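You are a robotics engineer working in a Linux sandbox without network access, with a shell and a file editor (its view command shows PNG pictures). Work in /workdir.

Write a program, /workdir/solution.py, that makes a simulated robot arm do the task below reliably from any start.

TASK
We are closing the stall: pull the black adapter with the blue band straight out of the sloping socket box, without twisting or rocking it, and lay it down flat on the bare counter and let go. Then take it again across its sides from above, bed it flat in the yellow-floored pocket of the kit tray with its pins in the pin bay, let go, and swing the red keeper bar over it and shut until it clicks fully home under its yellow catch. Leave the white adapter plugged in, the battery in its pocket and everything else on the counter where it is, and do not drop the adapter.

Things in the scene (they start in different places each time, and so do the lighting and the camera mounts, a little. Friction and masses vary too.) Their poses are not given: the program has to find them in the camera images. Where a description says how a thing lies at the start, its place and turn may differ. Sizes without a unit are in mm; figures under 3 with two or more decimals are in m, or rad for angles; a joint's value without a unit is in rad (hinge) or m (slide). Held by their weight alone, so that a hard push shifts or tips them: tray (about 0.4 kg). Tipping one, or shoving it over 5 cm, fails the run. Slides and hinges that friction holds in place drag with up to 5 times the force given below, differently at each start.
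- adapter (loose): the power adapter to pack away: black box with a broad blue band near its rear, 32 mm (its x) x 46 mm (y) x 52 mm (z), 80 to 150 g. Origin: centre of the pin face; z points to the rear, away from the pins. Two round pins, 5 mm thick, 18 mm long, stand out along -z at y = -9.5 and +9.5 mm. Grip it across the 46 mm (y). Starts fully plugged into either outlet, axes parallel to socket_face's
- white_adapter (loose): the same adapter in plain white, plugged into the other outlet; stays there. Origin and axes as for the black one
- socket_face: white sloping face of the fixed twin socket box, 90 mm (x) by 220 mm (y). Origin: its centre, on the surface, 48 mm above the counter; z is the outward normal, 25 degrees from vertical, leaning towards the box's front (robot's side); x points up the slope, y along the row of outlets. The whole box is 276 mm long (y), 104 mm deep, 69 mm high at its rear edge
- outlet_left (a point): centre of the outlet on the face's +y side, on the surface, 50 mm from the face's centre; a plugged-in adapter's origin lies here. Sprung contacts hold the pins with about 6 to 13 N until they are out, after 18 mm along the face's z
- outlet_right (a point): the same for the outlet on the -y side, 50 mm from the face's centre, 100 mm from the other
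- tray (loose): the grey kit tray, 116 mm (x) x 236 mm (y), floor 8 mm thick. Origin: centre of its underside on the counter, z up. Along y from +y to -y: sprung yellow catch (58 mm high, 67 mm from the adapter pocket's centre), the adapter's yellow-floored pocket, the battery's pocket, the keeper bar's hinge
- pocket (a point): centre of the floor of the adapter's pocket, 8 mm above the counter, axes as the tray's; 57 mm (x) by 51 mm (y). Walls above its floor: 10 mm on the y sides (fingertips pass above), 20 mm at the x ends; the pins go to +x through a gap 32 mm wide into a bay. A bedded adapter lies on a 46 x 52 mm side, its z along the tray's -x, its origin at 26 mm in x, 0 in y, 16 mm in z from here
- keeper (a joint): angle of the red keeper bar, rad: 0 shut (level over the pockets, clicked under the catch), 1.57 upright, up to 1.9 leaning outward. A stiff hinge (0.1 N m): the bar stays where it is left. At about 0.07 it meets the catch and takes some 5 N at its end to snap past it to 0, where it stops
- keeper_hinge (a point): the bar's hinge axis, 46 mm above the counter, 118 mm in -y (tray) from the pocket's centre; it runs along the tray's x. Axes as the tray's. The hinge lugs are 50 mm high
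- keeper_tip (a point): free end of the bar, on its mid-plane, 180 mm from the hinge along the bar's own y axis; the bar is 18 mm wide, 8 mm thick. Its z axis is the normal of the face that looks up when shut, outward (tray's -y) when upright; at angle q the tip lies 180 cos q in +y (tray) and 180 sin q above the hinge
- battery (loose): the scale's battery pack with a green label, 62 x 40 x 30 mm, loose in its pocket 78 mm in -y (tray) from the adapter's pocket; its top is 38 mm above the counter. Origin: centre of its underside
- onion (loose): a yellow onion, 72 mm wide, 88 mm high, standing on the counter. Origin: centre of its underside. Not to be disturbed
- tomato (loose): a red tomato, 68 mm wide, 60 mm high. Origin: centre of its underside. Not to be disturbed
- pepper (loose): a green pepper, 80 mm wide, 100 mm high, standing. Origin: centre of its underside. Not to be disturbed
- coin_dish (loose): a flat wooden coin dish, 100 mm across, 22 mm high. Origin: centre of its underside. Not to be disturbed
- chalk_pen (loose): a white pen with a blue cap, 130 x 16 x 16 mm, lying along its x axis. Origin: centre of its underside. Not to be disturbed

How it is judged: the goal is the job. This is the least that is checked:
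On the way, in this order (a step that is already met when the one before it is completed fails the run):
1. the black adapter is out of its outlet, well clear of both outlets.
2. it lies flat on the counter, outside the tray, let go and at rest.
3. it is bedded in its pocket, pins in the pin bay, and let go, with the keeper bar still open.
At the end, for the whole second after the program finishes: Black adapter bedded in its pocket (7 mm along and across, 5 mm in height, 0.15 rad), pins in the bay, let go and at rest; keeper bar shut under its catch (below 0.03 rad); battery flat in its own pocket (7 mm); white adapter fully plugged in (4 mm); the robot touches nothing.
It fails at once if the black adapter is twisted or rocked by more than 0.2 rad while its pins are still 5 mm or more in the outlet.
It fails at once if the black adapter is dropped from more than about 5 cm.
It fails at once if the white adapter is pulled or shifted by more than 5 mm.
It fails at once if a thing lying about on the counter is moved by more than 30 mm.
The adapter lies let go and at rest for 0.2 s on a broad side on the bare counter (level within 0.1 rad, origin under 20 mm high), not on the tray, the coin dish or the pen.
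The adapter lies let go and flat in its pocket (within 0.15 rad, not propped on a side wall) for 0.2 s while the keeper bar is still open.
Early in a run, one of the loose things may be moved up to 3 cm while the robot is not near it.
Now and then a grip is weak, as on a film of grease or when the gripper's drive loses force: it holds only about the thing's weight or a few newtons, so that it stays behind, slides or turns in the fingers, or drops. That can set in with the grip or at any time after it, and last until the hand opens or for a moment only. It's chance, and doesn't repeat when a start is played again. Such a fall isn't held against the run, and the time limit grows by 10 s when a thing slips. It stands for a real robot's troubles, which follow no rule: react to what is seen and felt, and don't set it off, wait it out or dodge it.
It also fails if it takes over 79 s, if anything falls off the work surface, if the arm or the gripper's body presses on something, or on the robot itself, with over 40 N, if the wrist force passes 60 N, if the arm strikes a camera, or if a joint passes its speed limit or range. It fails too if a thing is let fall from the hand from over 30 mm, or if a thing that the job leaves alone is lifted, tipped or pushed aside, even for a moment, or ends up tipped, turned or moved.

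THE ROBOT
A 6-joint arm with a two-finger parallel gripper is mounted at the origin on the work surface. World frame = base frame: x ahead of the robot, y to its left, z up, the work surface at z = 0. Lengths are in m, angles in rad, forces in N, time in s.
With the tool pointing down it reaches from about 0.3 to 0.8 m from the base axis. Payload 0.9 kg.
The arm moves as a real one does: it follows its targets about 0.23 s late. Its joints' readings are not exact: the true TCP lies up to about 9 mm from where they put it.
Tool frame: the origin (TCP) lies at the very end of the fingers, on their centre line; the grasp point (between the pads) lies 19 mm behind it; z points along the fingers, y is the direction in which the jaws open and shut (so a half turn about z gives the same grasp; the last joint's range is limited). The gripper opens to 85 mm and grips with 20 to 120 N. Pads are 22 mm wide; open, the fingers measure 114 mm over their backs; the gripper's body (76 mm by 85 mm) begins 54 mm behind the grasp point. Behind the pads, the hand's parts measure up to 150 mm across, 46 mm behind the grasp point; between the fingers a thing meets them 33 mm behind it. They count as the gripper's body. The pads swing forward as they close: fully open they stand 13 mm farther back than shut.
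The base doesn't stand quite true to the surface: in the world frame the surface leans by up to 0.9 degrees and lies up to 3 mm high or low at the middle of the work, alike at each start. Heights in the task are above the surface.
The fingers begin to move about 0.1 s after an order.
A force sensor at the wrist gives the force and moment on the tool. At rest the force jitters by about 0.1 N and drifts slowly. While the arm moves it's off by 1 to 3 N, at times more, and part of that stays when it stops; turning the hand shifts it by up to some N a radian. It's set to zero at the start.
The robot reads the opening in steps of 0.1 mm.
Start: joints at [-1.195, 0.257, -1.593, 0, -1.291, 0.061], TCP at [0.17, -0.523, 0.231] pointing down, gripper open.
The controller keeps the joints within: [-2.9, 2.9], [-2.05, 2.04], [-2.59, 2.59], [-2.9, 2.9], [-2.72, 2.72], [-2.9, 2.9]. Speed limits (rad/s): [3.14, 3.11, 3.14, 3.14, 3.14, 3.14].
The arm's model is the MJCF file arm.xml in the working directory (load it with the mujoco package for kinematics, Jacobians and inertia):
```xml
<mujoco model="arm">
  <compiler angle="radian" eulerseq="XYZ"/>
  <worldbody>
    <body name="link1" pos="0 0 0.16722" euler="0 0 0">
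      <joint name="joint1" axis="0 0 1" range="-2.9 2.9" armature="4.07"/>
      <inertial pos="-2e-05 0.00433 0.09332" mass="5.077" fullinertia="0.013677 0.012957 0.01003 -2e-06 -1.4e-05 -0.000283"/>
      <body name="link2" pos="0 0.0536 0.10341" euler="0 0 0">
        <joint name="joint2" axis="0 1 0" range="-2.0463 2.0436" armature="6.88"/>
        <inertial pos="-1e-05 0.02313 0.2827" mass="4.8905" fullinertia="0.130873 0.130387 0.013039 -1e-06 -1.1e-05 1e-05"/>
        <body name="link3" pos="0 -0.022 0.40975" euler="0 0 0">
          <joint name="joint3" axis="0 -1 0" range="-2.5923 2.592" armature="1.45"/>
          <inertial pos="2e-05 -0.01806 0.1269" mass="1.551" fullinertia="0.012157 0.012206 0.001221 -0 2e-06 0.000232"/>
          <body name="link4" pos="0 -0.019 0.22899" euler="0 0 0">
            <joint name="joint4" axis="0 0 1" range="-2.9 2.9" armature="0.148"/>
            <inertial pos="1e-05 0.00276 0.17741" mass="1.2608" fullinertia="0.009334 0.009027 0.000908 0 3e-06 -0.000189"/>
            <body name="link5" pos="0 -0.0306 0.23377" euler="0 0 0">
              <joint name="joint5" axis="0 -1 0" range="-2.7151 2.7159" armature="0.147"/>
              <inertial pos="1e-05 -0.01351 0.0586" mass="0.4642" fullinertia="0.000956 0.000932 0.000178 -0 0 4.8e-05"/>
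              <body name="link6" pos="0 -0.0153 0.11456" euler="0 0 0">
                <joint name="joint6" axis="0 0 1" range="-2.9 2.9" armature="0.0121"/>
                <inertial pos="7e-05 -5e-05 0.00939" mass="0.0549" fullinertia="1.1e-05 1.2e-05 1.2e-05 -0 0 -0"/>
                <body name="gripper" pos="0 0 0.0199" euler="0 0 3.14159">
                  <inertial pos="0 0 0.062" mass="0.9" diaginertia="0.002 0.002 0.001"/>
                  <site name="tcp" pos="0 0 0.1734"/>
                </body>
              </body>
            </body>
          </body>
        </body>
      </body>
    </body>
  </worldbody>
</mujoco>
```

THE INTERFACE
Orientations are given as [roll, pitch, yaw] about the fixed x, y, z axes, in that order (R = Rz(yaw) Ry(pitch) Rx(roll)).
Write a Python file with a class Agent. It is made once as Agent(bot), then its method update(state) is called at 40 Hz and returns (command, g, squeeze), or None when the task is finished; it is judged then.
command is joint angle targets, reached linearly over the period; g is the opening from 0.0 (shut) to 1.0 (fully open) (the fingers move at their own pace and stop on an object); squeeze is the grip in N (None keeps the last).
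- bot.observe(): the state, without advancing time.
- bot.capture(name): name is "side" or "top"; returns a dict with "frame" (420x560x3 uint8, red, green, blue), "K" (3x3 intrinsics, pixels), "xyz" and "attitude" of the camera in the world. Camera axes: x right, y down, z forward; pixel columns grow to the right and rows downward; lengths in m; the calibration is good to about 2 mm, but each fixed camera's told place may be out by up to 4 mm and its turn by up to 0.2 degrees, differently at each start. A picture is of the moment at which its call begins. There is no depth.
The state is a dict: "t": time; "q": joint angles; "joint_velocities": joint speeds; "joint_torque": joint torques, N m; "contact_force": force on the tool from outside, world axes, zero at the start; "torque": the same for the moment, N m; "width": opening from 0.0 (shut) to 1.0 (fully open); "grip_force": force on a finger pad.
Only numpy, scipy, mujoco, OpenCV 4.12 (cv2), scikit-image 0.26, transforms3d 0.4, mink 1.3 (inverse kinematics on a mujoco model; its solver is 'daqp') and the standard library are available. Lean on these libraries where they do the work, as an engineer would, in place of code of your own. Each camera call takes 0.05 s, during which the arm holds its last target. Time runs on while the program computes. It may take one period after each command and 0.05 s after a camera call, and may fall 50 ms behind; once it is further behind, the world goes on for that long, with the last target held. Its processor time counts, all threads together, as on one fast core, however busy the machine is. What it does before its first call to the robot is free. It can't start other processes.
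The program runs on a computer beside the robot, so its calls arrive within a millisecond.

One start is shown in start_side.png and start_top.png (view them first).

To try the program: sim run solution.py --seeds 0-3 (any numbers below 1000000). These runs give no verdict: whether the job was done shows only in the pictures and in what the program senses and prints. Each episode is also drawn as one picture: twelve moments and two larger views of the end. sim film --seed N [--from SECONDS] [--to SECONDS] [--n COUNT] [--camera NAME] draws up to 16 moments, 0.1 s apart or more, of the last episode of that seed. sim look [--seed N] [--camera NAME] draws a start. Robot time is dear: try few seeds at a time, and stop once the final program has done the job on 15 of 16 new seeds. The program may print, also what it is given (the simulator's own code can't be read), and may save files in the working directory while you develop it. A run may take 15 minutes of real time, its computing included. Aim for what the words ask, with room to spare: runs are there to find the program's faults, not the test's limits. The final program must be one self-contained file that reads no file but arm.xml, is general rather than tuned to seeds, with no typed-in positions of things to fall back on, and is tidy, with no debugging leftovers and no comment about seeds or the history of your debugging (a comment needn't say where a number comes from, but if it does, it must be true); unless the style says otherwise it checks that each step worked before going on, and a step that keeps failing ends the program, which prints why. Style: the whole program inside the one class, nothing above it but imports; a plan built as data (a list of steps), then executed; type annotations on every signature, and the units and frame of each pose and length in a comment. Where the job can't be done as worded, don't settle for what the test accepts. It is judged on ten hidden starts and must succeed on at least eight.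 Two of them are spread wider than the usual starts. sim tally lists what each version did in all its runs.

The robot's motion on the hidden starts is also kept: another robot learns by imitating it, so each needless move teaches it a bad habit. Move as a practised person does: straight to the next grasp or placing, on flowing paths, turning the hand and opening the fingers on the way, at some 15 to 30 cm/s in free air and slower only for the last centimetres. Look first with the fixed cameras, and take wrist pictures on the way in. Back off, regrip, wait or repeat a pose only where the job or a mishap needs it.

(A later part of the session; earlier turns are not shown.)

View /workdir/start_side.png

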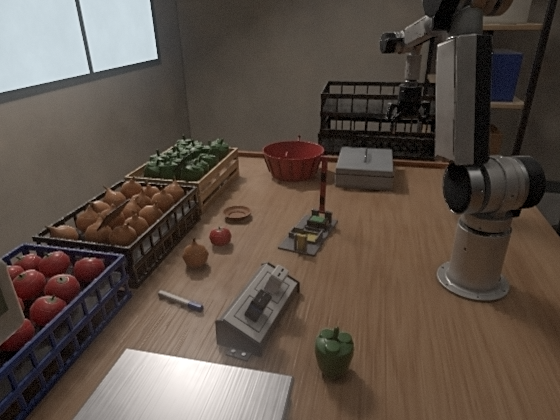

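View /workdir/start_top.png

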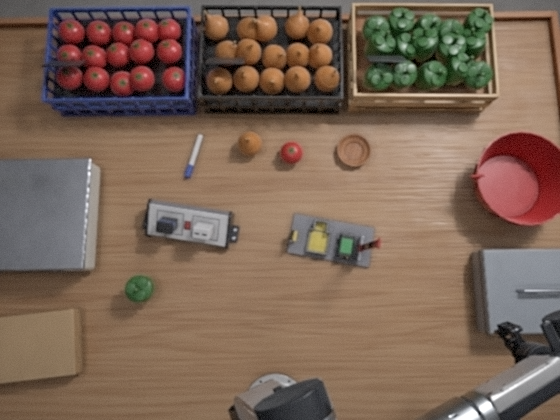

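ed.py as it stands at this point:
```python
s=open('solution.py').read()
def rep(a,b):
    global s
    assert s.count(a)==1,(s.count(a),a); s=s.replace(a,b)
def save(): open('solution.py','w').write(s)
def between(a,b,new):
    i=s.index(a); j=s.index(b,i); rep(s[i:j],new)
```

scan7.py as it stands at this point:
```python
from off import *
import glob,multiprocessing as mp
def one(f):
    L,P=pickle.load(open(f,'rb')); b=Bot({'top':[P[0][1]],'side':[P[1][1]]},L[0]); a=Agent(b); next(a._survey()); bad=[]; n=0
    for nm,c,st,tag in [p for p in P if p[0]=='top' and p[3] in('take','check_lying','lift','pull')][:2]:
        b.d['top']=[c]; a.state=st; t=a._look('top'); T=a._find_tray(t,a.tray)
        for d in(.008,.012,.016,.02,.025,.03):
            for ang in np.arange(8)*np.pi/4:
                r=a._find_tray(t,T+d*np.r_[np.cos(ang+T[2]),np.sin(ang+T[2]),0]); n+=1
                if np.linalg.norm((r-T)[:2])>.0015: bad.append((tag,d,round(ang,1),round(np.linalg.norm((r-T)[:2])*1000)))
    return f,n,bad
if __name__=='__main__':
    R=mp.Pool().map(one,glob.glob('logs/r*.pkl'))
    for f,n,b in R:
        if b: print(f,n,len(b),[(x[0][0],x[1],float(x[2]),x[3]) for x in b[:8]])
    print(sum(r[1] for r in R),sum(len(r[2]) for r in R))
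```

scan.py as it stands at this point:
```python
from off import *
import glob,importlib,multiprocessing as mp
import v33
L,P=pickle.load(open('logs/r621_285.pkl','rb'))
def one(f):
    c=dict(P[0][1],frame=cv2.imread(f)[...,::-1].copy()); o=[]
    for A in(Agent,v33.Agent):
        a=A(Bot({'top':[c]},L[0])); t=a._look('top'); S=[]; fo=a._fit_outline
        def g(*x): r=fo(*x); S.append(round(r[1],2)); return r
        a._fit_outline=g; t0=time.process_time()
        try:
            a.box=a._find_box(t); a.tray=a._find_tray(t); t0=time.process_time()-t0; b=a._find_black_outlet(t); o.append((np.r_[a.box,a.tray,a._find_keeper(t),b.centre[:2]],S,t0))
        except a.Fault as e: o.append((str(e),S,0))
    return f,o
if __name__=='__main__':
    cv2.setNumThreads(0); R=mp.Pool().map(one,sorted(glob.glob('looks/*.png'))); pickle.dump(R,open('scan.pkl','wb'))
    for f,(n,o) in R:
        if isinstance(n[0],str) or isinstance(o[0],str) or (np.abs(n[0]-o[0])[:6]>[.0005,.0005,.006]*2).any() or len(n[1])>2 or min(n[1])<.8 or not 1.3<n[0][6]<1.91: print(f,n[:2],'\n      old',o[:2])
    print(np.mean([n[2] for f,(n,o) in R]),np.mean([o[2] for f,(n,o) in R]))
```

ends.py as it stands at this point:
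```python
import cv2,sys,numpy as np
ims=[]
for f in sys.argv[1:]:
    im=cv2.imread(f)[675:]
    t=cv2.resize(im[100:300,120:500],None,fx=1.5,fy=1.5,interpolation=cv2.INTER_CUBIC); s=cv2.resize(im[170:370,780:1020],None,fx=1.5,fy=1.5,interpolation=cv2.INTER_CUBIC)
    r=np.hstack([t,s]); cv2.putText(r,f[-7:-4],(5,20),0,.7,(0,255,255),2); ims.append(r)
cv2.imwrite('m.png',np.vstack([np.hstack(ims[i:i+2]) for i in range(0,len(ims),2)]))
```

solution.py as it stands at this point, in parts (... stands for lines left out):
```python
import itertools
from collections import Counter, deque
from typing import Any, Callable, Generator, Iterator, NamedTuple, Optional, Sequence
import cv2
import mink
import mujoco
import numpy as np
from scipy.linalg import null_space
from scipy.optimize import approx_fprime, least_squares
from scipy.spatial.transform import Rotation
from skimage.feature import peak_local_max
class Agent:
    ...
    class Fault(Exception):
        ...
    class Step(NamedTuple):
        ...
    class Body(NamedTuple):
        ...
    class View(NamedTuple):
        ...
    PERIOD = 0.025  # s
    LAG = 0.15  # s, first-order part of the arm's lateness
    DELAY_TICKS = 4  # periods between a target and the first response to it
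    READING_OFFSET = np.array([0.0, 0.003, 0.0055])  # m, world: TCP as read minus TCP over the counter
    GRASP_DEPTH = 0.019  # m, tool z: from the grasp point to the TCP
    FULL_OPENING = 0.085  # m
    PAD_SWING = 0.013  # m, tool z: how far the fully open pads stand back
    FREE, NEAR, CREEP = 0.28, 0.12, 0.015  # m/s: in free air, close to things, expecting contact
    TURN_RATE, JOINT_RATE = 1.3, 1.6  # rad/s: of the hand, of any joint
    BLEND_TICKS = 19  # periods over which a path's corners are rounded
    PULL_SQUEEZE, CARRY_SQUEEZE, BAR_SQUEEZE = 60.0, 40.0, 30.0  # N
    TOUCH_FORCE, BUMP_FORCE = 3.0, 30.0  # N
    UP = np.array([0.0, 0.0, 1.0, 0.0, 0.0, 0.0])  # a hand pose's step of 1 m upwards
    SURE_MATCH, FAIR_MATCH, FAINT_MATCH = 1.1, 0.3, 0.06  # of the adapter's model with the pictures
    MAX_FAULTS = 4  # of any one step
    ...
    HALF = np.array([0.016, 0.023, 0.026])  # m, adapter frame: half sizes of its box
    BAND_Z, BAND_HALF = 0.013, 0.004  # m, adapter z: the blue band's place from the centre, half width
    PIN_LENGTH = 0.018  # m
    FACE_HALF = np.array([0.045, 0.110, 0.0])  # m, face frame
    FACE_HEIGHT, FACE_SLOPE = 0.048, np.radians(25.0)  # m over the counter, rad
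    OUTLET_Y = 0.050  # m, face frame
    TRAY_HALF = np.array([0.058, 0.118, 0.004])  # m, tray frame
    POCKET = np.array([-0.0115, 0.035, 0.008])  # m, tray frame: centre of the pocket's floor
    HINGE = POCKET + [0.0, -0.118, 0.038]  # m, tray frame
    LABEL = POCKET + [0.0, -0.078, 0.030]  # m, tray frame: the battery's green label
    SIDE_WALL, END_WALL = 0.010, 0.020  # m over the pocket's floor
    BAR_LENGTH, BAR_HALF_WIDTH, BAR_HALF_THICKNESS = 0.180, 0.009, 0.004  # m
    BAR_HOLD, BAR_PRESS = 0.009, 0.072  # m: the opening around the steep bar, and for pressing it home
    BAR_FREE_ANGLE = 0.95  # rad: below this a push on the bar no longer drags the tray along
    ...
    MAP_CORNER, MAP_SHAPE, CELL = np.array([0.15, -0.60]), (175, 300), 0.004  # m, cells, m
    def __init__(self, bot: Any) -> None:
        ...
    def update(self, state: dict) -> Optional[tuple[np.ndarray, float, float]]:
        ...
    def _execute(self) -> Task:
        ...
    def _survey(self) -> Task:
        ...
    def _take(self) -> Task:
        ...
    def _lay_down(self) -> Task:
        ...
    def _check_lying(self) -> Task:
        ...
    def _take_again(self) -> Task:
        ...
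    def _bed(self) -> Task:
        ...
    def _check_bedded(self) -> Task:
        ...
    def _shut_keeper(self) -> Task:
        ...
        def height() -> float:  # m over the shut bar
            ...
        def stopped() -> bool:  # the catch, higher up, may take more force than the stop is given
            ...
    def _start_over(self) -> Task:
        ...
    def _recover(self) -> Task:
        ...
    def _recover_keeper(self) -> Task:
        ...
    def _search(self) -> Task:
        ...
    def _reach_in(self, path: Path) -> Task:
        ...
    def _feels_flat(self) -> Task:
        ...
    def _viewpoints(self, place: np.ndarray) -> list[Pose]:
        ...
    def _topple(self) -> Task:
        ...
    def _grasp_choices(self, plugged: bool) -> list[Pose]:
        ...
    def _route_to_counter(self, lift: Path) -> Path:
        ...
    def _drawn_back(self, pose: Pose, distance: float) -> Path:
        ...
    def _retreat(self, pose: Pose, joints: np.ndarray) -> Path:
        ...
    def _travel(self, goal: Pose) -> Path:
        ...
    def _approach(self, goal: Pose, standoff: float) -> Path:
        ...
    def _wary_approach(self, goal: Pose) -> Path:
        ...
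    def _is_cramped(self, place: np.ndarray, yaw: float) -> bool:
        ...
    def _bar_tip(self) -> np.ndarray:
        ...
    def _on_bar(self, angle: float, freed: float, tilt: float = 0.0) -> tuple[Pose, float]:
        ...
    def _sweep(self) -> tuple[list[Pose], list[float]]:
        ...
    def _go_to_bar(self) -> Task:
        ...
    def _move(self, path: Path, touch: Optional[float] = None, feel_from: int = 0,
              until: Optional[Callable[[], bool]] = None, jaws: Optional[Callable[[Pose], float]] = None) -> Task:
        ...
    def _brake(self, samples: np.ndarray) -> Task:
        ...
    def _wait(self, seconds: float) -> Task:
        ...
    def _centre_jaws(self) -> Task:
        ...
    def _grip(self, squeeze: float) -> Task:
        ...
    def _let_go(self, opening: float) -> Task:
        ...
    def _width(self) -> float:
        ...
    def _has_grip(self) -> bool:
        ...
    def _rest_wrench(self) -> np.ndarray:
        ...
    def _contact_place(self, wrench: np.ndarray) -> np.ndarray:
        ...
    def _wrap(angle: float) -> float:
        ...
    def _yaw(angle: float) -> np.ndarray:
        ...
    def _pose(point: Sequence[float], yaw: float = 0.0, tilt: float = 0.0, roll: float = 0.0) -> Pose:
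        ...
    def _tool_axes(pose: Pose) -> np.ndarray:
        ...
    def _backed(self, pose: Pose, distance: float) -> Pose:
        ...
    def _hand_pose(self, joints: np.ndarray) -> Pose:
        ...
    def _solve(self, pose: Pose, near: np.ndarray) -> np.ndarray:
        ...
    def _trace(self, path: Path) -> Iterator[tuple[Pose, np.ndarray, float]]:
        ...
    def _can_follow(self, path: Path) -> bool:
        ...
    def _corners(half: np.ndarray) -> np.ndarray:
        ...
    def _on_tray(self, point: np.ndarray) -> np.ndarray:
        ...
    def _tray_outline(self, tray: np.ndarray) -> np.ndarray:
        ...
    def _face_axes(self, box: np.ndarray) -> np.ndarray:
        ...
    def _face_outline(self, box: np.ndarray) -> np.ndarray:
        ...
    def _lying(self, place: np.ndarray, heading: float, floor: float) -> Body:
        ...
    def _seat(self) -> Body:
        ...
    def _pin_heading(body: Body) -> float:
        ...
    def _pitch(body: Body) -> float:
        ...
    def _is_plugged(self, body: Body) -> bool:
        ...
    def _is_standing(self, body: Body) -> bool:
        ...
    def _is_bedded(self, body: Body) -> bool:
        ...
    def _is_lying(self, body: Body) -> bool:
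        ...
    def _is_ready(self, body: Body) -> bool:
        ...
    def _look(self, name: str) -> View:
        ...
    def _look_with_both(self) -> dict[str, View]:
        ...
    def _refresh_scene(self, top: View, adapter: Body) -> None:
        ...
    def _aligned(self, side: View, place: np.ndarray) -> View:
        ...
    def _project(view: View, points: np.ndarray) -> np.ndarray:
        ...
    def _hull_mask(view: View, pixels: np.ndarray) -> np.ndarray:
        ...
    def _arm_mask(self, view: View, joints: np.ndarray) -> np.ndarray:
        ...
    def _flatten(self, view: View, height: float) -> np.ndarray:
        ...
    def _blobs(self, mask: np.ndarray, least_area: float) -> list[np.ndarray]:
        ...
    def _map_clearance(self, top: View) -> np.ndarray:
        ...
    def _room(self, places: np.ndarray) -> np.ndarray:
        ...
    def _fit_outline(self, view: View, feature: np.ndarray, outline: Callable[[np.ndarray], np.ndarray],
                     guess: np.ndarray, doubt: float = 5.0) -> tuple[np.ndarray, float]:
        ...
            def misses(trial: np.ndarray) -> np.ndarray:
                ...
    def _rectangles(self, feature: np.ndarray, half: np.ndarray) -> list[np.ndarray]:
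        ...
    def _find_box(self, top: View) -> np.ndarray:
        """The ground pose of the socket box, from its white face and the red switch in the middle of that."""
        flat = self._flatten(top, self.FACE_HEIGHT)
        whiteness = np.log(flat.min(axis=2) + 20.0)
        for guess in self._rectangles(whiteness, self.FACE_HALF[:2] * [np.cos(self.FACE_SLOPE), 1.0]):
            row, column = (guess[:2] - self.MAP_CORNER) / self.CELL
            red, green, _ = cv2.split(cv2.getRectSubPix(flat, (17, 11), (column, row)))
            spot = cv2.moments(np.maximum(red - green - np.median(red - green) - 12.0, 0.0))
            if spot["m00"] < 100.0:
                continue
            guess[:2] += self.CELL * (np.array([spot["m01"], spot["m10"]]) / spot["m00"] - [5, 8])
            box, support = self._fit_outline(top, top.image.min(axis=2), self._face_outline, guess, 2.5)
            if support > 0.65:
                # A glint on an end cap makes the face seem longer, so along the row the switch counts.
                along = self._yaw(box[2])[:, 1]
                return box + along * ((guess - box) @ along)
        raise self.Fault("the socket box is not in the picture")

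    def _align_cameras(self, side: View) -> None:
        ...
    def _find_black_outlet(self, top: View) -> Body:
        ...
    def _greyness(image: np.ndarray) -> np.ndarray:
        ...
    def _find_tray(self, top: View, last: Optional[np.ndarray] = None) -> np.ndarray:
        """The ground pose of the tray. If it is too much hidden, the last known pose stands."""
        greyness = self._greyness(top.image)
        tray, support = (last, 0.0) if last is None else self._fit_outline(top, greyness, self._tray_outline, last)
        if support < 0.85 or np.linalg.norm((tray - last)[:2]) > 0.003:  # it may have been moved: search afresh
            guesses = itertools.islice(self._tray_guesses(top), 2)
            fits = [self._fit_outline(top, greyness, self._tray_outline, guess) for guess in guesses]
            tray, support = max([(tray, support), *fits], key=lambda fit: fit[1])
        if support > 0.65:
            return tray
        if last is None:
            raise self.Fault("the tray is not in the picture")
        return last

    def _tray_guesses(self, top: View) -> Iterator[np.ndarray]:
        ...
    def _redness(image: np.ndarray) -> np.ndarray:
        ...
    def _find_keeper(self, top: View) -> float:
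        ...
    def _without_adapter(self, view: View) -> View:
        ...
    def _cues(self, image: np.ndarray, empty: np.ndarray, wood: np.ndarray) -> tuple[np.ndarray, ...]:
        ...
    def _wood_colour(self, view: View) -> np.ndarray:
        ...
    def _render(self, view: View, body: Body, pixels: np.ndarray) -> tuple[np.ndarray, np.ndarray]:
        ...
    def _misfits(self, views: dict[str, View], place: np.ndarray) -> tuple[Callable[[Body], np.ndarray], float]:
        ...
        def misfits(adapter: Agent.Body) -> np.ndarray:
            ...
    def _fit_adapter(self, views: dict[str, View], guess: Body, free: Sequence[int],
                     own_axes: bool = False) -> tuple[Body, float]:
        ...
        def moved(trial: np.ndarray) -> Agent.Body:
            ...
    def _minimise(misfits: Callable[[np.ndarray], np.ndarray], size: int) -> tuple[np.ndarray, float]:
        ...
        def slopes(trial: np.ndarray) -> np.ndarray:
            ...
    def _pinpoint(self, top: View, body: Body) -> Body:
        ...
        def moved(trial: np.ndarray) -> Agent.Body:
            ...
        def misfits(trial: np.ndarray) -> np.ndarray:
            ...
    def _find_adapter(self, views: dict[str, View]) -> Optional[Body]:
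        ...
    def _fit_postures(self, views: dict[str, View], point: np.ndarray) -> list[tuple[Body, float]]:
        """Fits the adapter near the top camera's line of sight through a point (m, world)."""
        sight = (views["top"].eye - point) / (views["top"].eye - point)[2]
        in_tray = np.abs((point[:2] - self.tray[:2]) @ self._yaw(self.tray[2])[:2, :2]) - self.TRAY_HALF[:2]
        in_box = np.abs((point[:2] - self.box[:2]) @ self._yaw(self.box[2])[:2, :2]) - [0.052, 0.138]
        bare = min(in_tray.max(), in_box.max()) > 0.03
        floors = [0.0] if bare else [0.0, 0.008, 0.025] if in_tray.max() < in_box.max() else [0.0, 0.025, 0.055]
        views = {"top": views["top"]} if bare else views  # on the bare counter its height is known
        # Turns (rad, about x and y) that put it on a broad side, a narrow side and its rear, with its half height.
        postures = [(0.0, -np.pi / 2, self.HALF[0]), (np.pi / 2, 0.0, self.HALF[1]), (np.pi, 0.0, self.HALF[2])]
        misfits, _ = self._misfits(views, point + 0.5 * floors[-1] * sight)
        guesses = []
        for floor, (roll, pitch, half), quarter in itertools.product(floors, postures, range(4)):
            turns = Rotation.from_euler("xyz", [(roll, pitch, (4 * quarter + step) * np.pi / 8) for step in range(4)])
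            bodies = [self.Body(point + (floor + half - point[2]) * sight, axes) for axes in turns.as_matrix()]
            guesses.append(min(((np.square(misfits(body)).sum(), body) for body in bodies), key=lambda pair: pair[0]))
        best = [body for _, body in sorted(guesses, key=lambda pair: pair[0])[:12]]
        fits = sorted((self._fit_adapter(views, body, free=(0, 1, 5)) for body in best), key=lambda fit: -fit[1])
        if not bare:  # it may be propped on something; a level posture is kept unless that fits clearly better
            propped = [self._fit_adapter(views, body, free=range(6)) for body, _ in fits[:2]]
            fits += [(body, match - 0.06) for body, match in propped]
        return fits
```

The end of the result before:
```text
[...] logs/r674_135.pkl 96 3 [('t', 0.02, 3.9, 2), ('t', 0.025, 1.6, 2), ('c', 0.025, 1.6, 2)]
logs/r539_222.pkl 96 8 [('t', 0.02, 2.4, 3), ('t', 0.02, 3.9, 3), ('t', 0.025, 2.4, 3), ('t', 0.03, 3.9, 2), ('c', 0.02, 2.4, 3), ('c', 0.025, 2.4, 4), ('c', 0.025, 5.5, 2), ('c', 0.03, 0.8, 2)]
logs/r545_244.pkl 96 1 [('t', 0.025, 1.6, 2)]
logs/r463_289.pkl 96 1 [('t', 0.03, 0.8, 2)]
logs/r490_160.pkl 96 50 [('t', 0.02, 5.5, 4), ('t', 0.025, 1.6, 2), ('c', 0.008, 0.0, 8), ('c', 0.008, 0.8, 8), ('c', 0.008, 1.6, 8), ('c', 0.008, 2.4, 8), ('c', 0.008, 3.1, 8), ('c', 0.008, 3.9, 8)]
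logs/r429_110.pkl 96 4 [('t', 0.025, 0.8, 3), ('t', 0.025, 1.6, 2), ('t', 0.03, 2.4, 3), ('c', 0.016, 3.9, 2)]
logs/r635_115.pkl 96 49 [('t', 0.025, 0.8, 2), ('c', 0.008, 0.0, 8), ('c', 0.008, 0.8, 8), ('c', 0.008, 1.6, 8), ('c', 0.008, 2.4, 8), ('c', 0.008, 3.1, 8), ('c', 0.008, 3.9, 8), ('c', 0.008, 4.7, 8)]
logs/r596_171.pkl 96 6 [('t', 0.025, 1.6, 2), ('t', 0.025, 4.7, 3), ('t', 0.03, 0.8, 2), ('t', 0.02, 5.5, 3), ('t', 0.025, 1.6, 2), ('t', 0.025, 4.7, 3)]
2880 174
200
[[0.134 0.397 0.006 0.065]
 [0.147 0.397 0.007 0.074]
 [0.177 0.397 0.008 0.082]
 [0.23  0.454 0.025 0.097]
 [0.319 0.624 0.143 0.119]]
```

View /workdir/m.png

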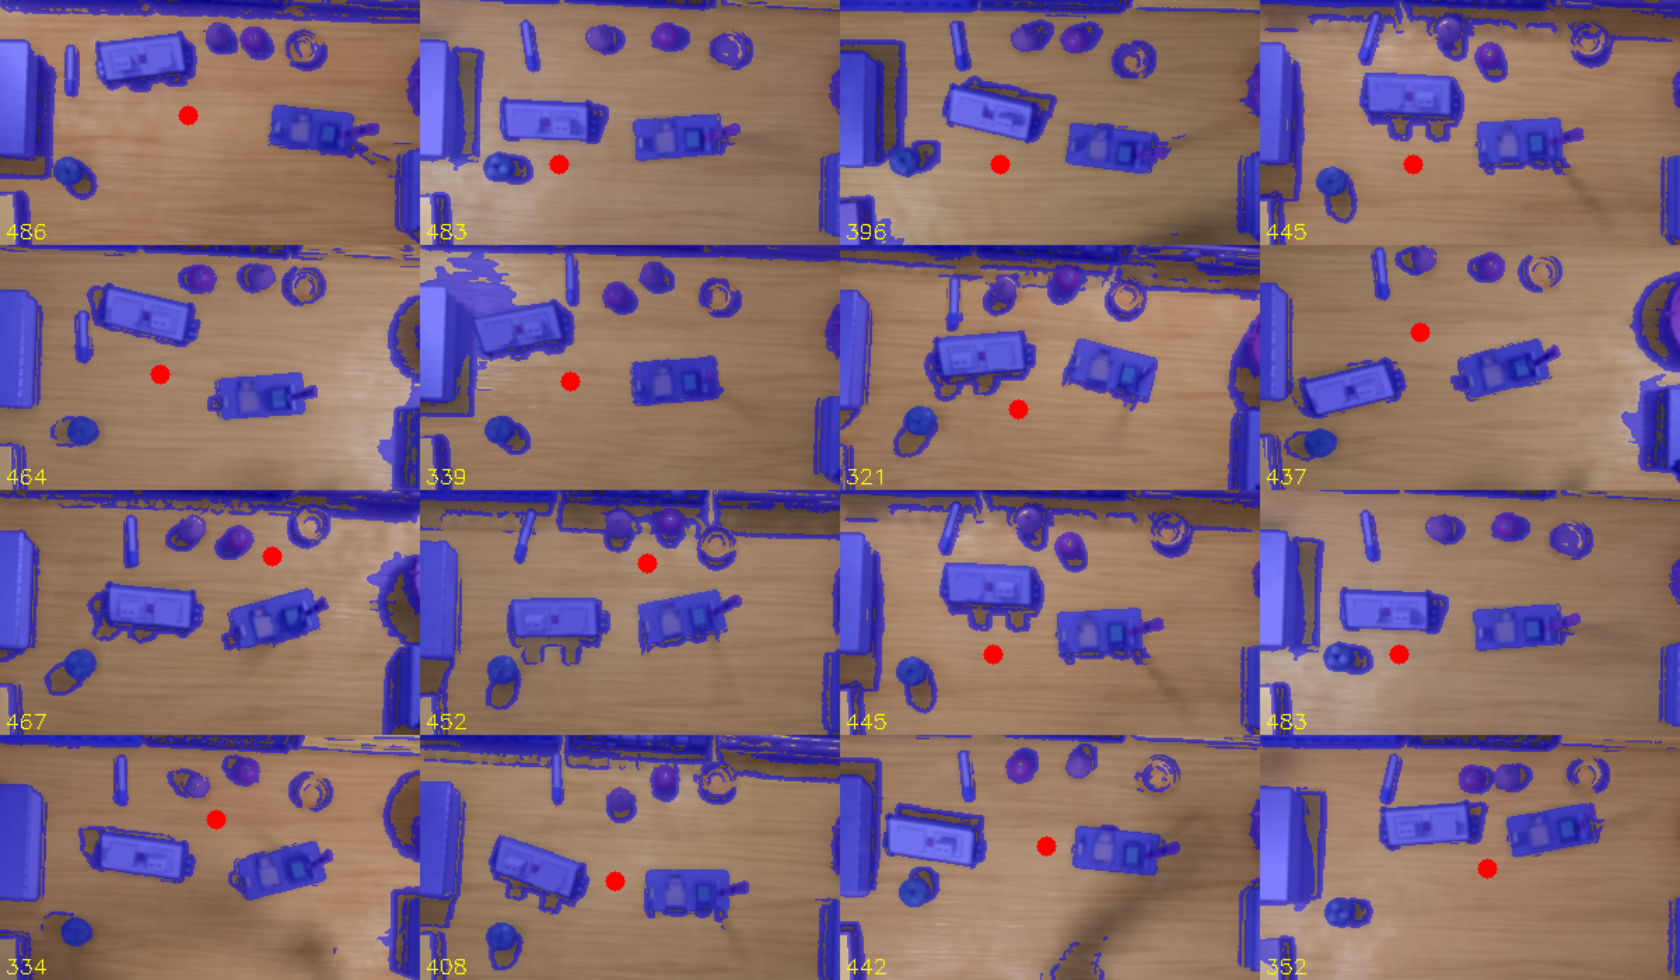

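```bash
cd /workdir && python - <<'E'
from ed import *
between('''        tray, support = (last, 0.0) if last''','''        if support > 0.65:
            return tray
        if last is None''','''        guesses = []
        if last is not None:
            tray, support = self._fit_outline(top, greyness, self._tray_outline, last)
            if support > 0.85 and np.linalg.norm((tray - last)[:2]) < 0.003:
                return tray
            guesses.append(tray)
        guesses += itertools.islice(self._tray_guesses(top), 2)
        fits = [self._fit_outline(top, greyness, self._tray_outline, guess) for guess in guesses]
        tray, support = max(fits, key=lambda fit: fit[1], default=(last, 0.0))
''')
save()
E
python scan7.py | cut -c1-150; python scan.py | grep -v "^  " | grep -c "'"; awk 'length>120{print FNR": "length}' solution.py; sim run solution.py --seeds 700-707 | grep -v drawn
```

```text
logs/r469_296.pkl 96 1 [('c', 0.03, 4.7, 2)]
logs/r438_248.pkl 96 1 [('c', 0.03, 1.6, 3)]
logs/r542_298.pkl 96 1 [('c', 0.03, 1.6, 3)]
logs/r490_160.pkl 96 48 [('c', 0.008, 0.0, 8), ('c', 0.008, 0.8, 8), ('c', 0.008, 1.6, 8), ('c', 0.008, 2.4, 8), ('c', 0.008, 3.1, 8), ('c', 0.008, 3.
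logs/r635_115.pkl 96 48 [('c', 0.008, 0.0, 8), ('c', 0.008, 0.8, 8), ('c', 0.008, 1.6, 8), ('c', 0.008, 2.4, 8), ('c', 0.008, 3.1, 8), ('c', 0.008, 3.
2880 99
0
seed 700: ran (23.59 s, 0.19 s of it while the program computed)
  peaks (forces smoothed over 0.04 s; joint_speed as a share of its limit): {'wrist_N': 23.78, 'joint_speed': 0.5}
  printed:
    22.3 s: the adapter is bedded and the keeper bar is shut.
seed 701: ran (24.17 s, 0.12 s of it while the program computed)
  peaks (forces smoothed over 0.04 s; joint_speed as a share of its limit): {'wrist_N': 18.11, 'joint_speed': 0.51}
  printed:
    22.9 s: the adapter is bedded and the keeper bar is shut.
seed 702: ran (23.94 s, 0.17 s of it while the program computed)
  peaks (forces smoothed over 0.04 s; joint_speed as a share of its limit): {'wrist_N': 25.13, 'joint_speed': 0.47}
  printed:
    22.6 s: the adapter is bedded and the keeper bar is shut.
seed 703: ran (24.75 s, 0.12 s of it while the program computed)
  peaks (forces smoothed over 0.04 s; joint_speed as a share of its limit): {'wrist_N': 19.01, 'joint_speed': 0.45}
  printed:
    23.4 s: the adapter is bedded and the keeper bar is shut.
seed 704: ran (29.78 s, 0.38 s of it while the program computed)
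  peaks (forces smoothed over 0.04 s; joint_speed as a share of its limit): {'wrist_N': 17.4, 'joint_speed': 0.49}
  printed:
    15.9 s, bed: the adapter may have slid in the fingers
    28.5 s: the adapter is bedded and the keeper bar is shut.
seed 705: ran (23.97 s, 0.15 s of it while the program computed)
  peaks (forces smoothed over 0.04 s; joint_speed as a share of its limit): {'wrist_N': 25.52, 'joint_speed': 0.45}
  printed:
    22.7 s: the adapter is bedded and the keeper bar is shut.
seed 706: ran (23.14 s, 0.14 s of it while the program computed)
  peaks (forces smoothed over 0.04 s; joint_speed as a share of its limit): {'wrist_N': 14.79, 'joint_speed': 0.49}
  printed:
    21.8 s: the adapter is bedded and the keeper bar is shut.
seed 707: ran (24.77 s, 0.17 s of it while the program computed)
  peaks (forces smoothed over 0.04 s; joint_speed as a share of its limit): {'wrist_N': 19.95, 'joint_speed': 0.5}
  printed:
    23.5 s: the adapter is bedded and the keeper bar is shut.
8 run
```

```bash
cd /workdir && sim run solution.py --seeds 708-715 | grep -v drawn; python ends.py $(ls pics/film_*_70[0-7].png); mv m.png m2.png; python ends.py $(ls pics/film_*_70[89].png pics/film_*_71[0-5].png); sim tally | tail -8
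```

View /workdir/m2.png

View /workdir/m.png

```text
seed 708: ran (24.72 s, 0.1 s of it while the program computed)
  peaks (forces smoothed over 0.04 s; joint_speed as a share of its limit): {'wrist_N': 15.17, 'joint_speed': 0.49}
  printed:
    23.4 s: the adapter is bedded and the keeper bar is shut.
seed 709: ran (25.0 s, 0.1 s of it while the program computed)
  peaks (forces smoothed over 0.04 s; joint_speed as a share of its limit): {'wrist_N': 24.01, 'joint_speed': 0.46}
  printed:
    23.7 s: the adapter is bedded and the keeper bar is shut.
seed 710: ran (23.29 s, 0.12 s of it while the program computed)
  peaks (forces smoothed over 0.04 s; joint_speed as a share of its limit): {'wrist_N': 23.58, 'joint_speed': 0.48}
  printed:
    22.0 s: the adapter is bedded and the keeper bar is shut.
seed 711: ran (24.76 s, 0.11 s of it while the program computed)
  peaks (forces smoothed over 0.04 s; joint_speed as a share of its limit): {'wrist_N': 17.42, 'joint_speed': 0.49}
  printed:
    23.5 s: the adapter is bedded and the keeper bar is shut.
seed 712: ran (24.27 s, 0.25 s of it while the program computed)
  peaks (forces smoothed over 0.04 s; joint_speed as a share of its limit): {'wrist_N': 23.48, 'joint_speed': 0.52}
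  printed:
    23.0 s: the adapter is bedded and the keeper bar is shut.
seed 713: ran (24.92 s, 0.14 s of it while the program computed)
  peaks (forces smoothed over 0.04 s; joint_speed as a share of its limit): {'wrist_N': 14.41, 'joint_speed': 0.47}
  printed:
    23.6 s: the adapter is bedded and the keeper bar is shut.
seed 714: ran (24.22 s, 0.15 s of it while the program computed)
  peaks (forces smoothed over 0.04 s; joint_speed as a share of its limit): {'wrist_N': 12.38, 'joint_speed': 0.43}
  printed:
    22.9 s: the adapter is bedded and the keeper bar is shut.
seed 715: ran (23.97 s, 0.25 s of it while the program computed)
  peaks (forces smoothed over 0.04 s; joint_speed as a share of its limit): {'wrist_N': 16.52, 'joint_speed': 0.41}
  printed:
    22.7 s: the adapter is bedded and the keeper bar is shut.
8 run
version 30, dev_18.py: 1 runs, on seeds 18; peak wrist force 24 N, highest fall 52 mm, largest shift of a thing to be left alone 0 mm
version 31, dev_16.py: 1 runs, on seeds 16; peak wrist force 24 N, highest fall 47 mm, largest shift of a thing to be left alone 0 mm
version 32, dev.py: 4 runs, on seeds 100-103; peak wrist force 26 N, highest fall 0 mm, largest shift of a thing to be left alone 0 mm
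version 33, solution.py: 6 runs, on seeds 200-205; peak wrist force 24 N, highest fall 0 mm, largest shift of a thing to be left alone 0 mm
version 34, dev.py: 1 runs, on seeds 203; peak wrist force 18 N, highest fall 0 mm, largest shift of a thing to be left alone 0 mm
version 35, dev.py: 6 runs, on seeds 301,314,351,430,467,471; peak wrist force 29 N, highest fall 0 mm, largest shift of a thing to be left alone 0 mm
version 36, solution.py: 8 runs, on seeds 600-607; peak wrist force 23 N, highest fall 0 mm, largest shift of a thing to be left alone 0 mm
version 37, solution.py as it stands: 16 runs, on seeds 700-715; peak wrist force 26 N, highest fall 0 mm, largest shift of a thing to be left alone 0 mm
```

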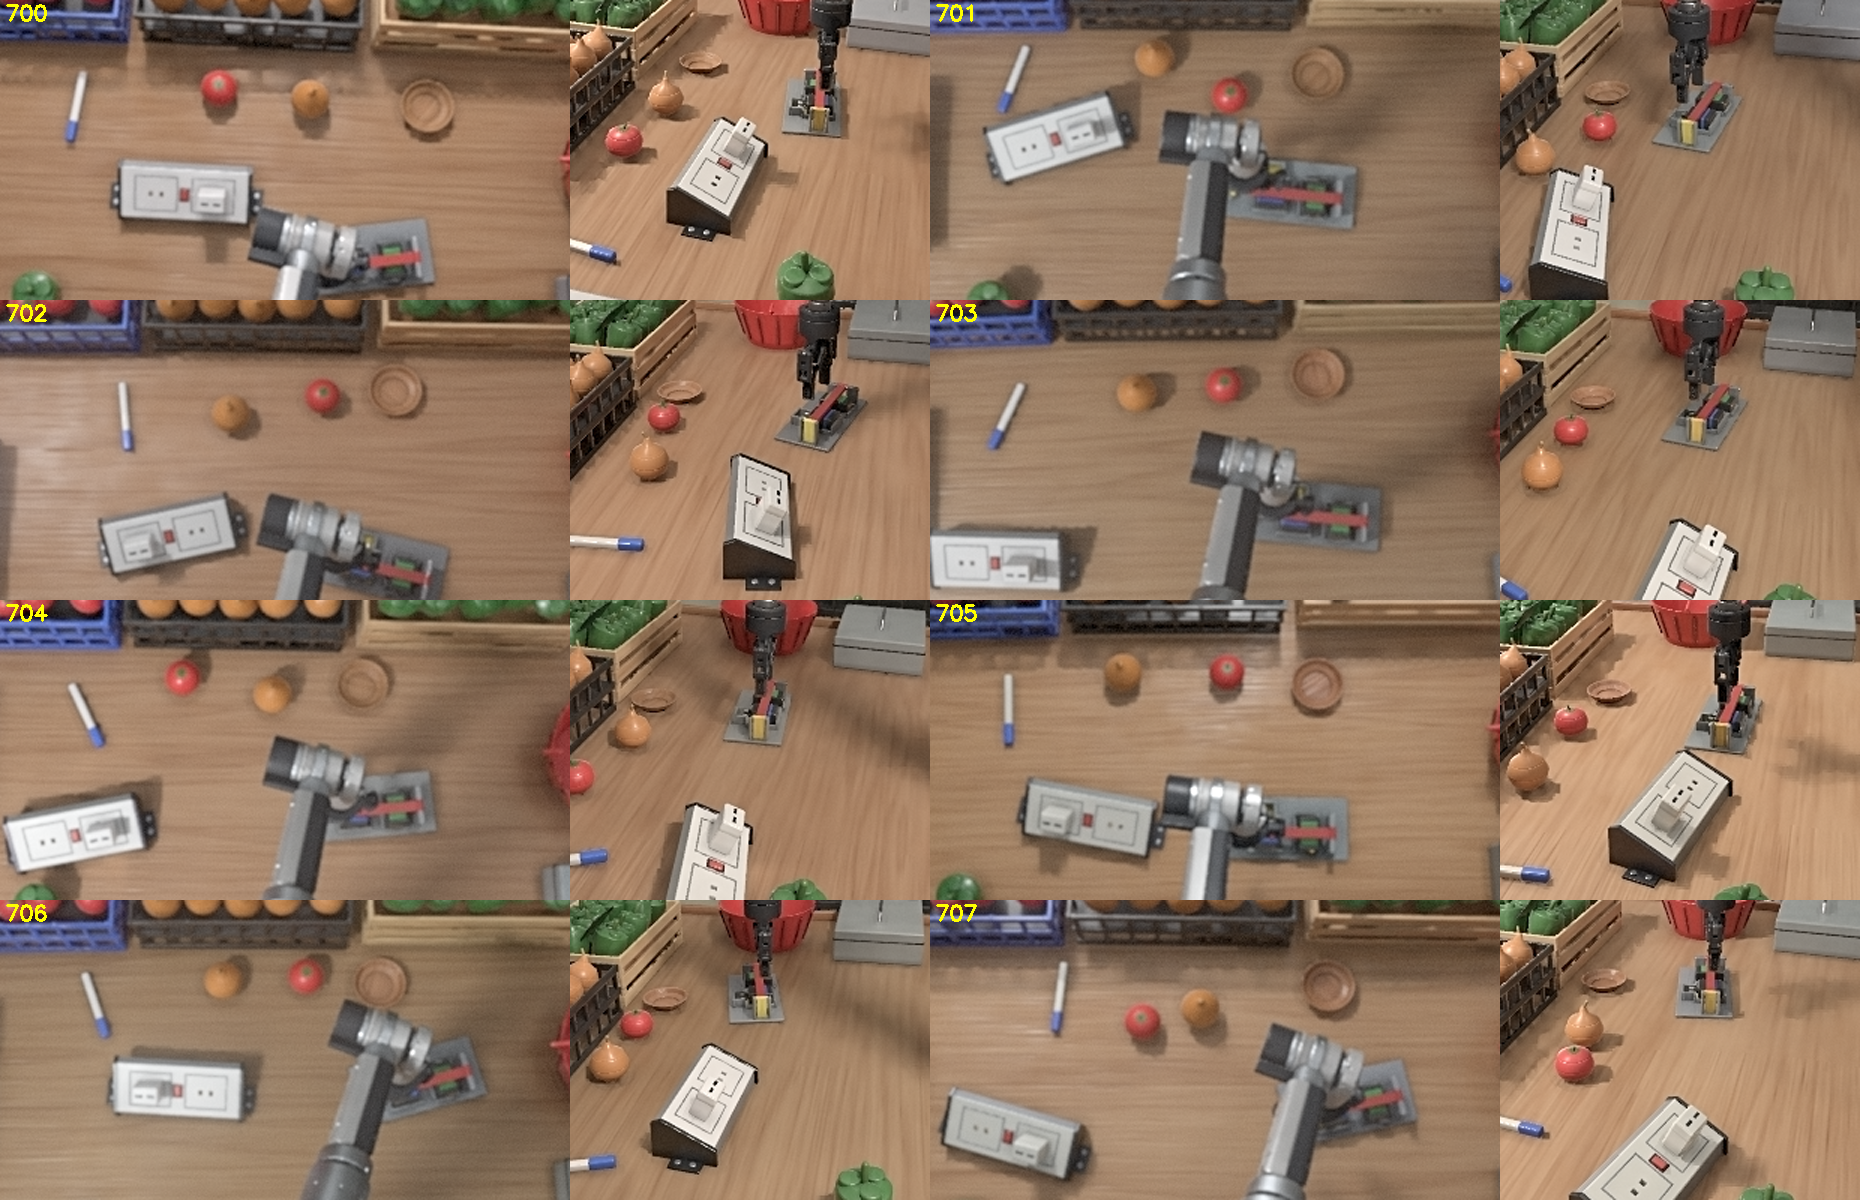

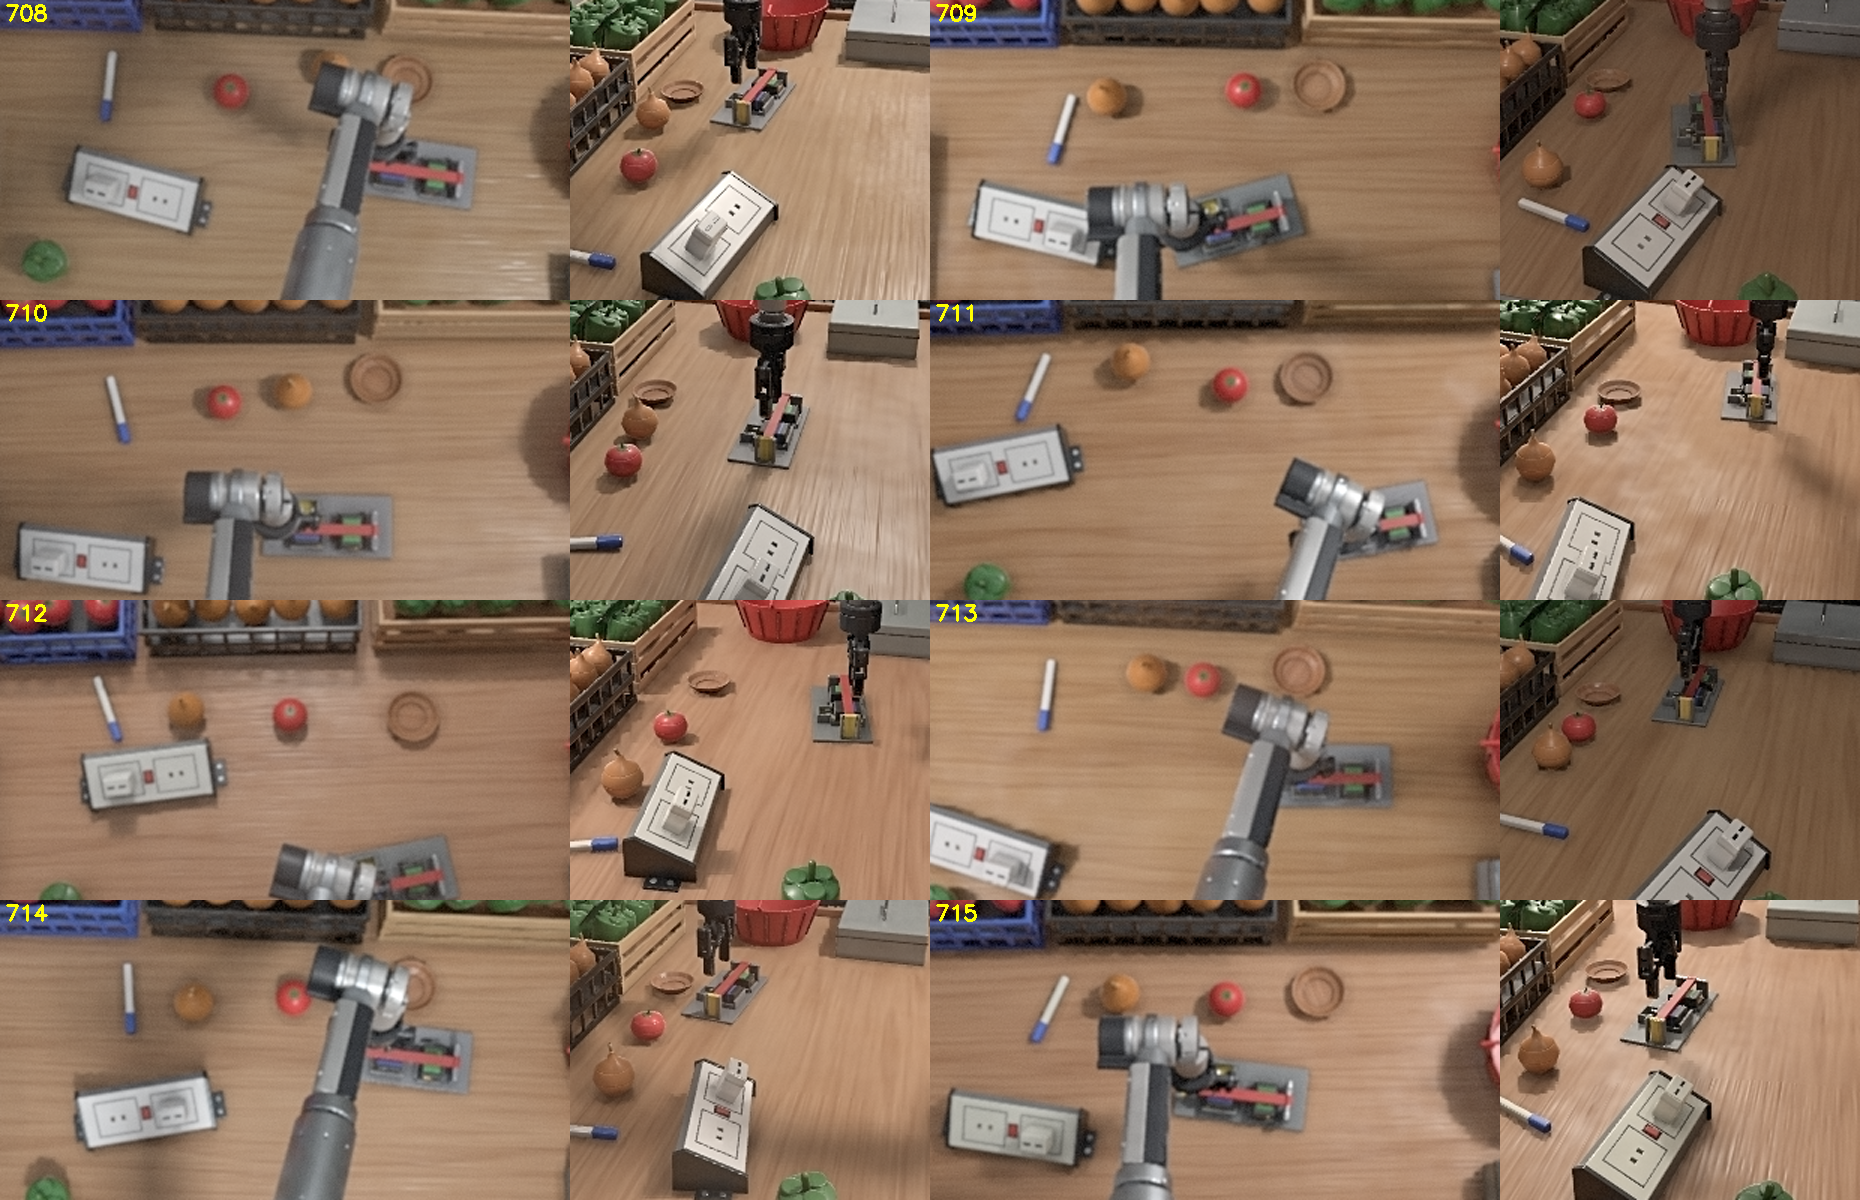

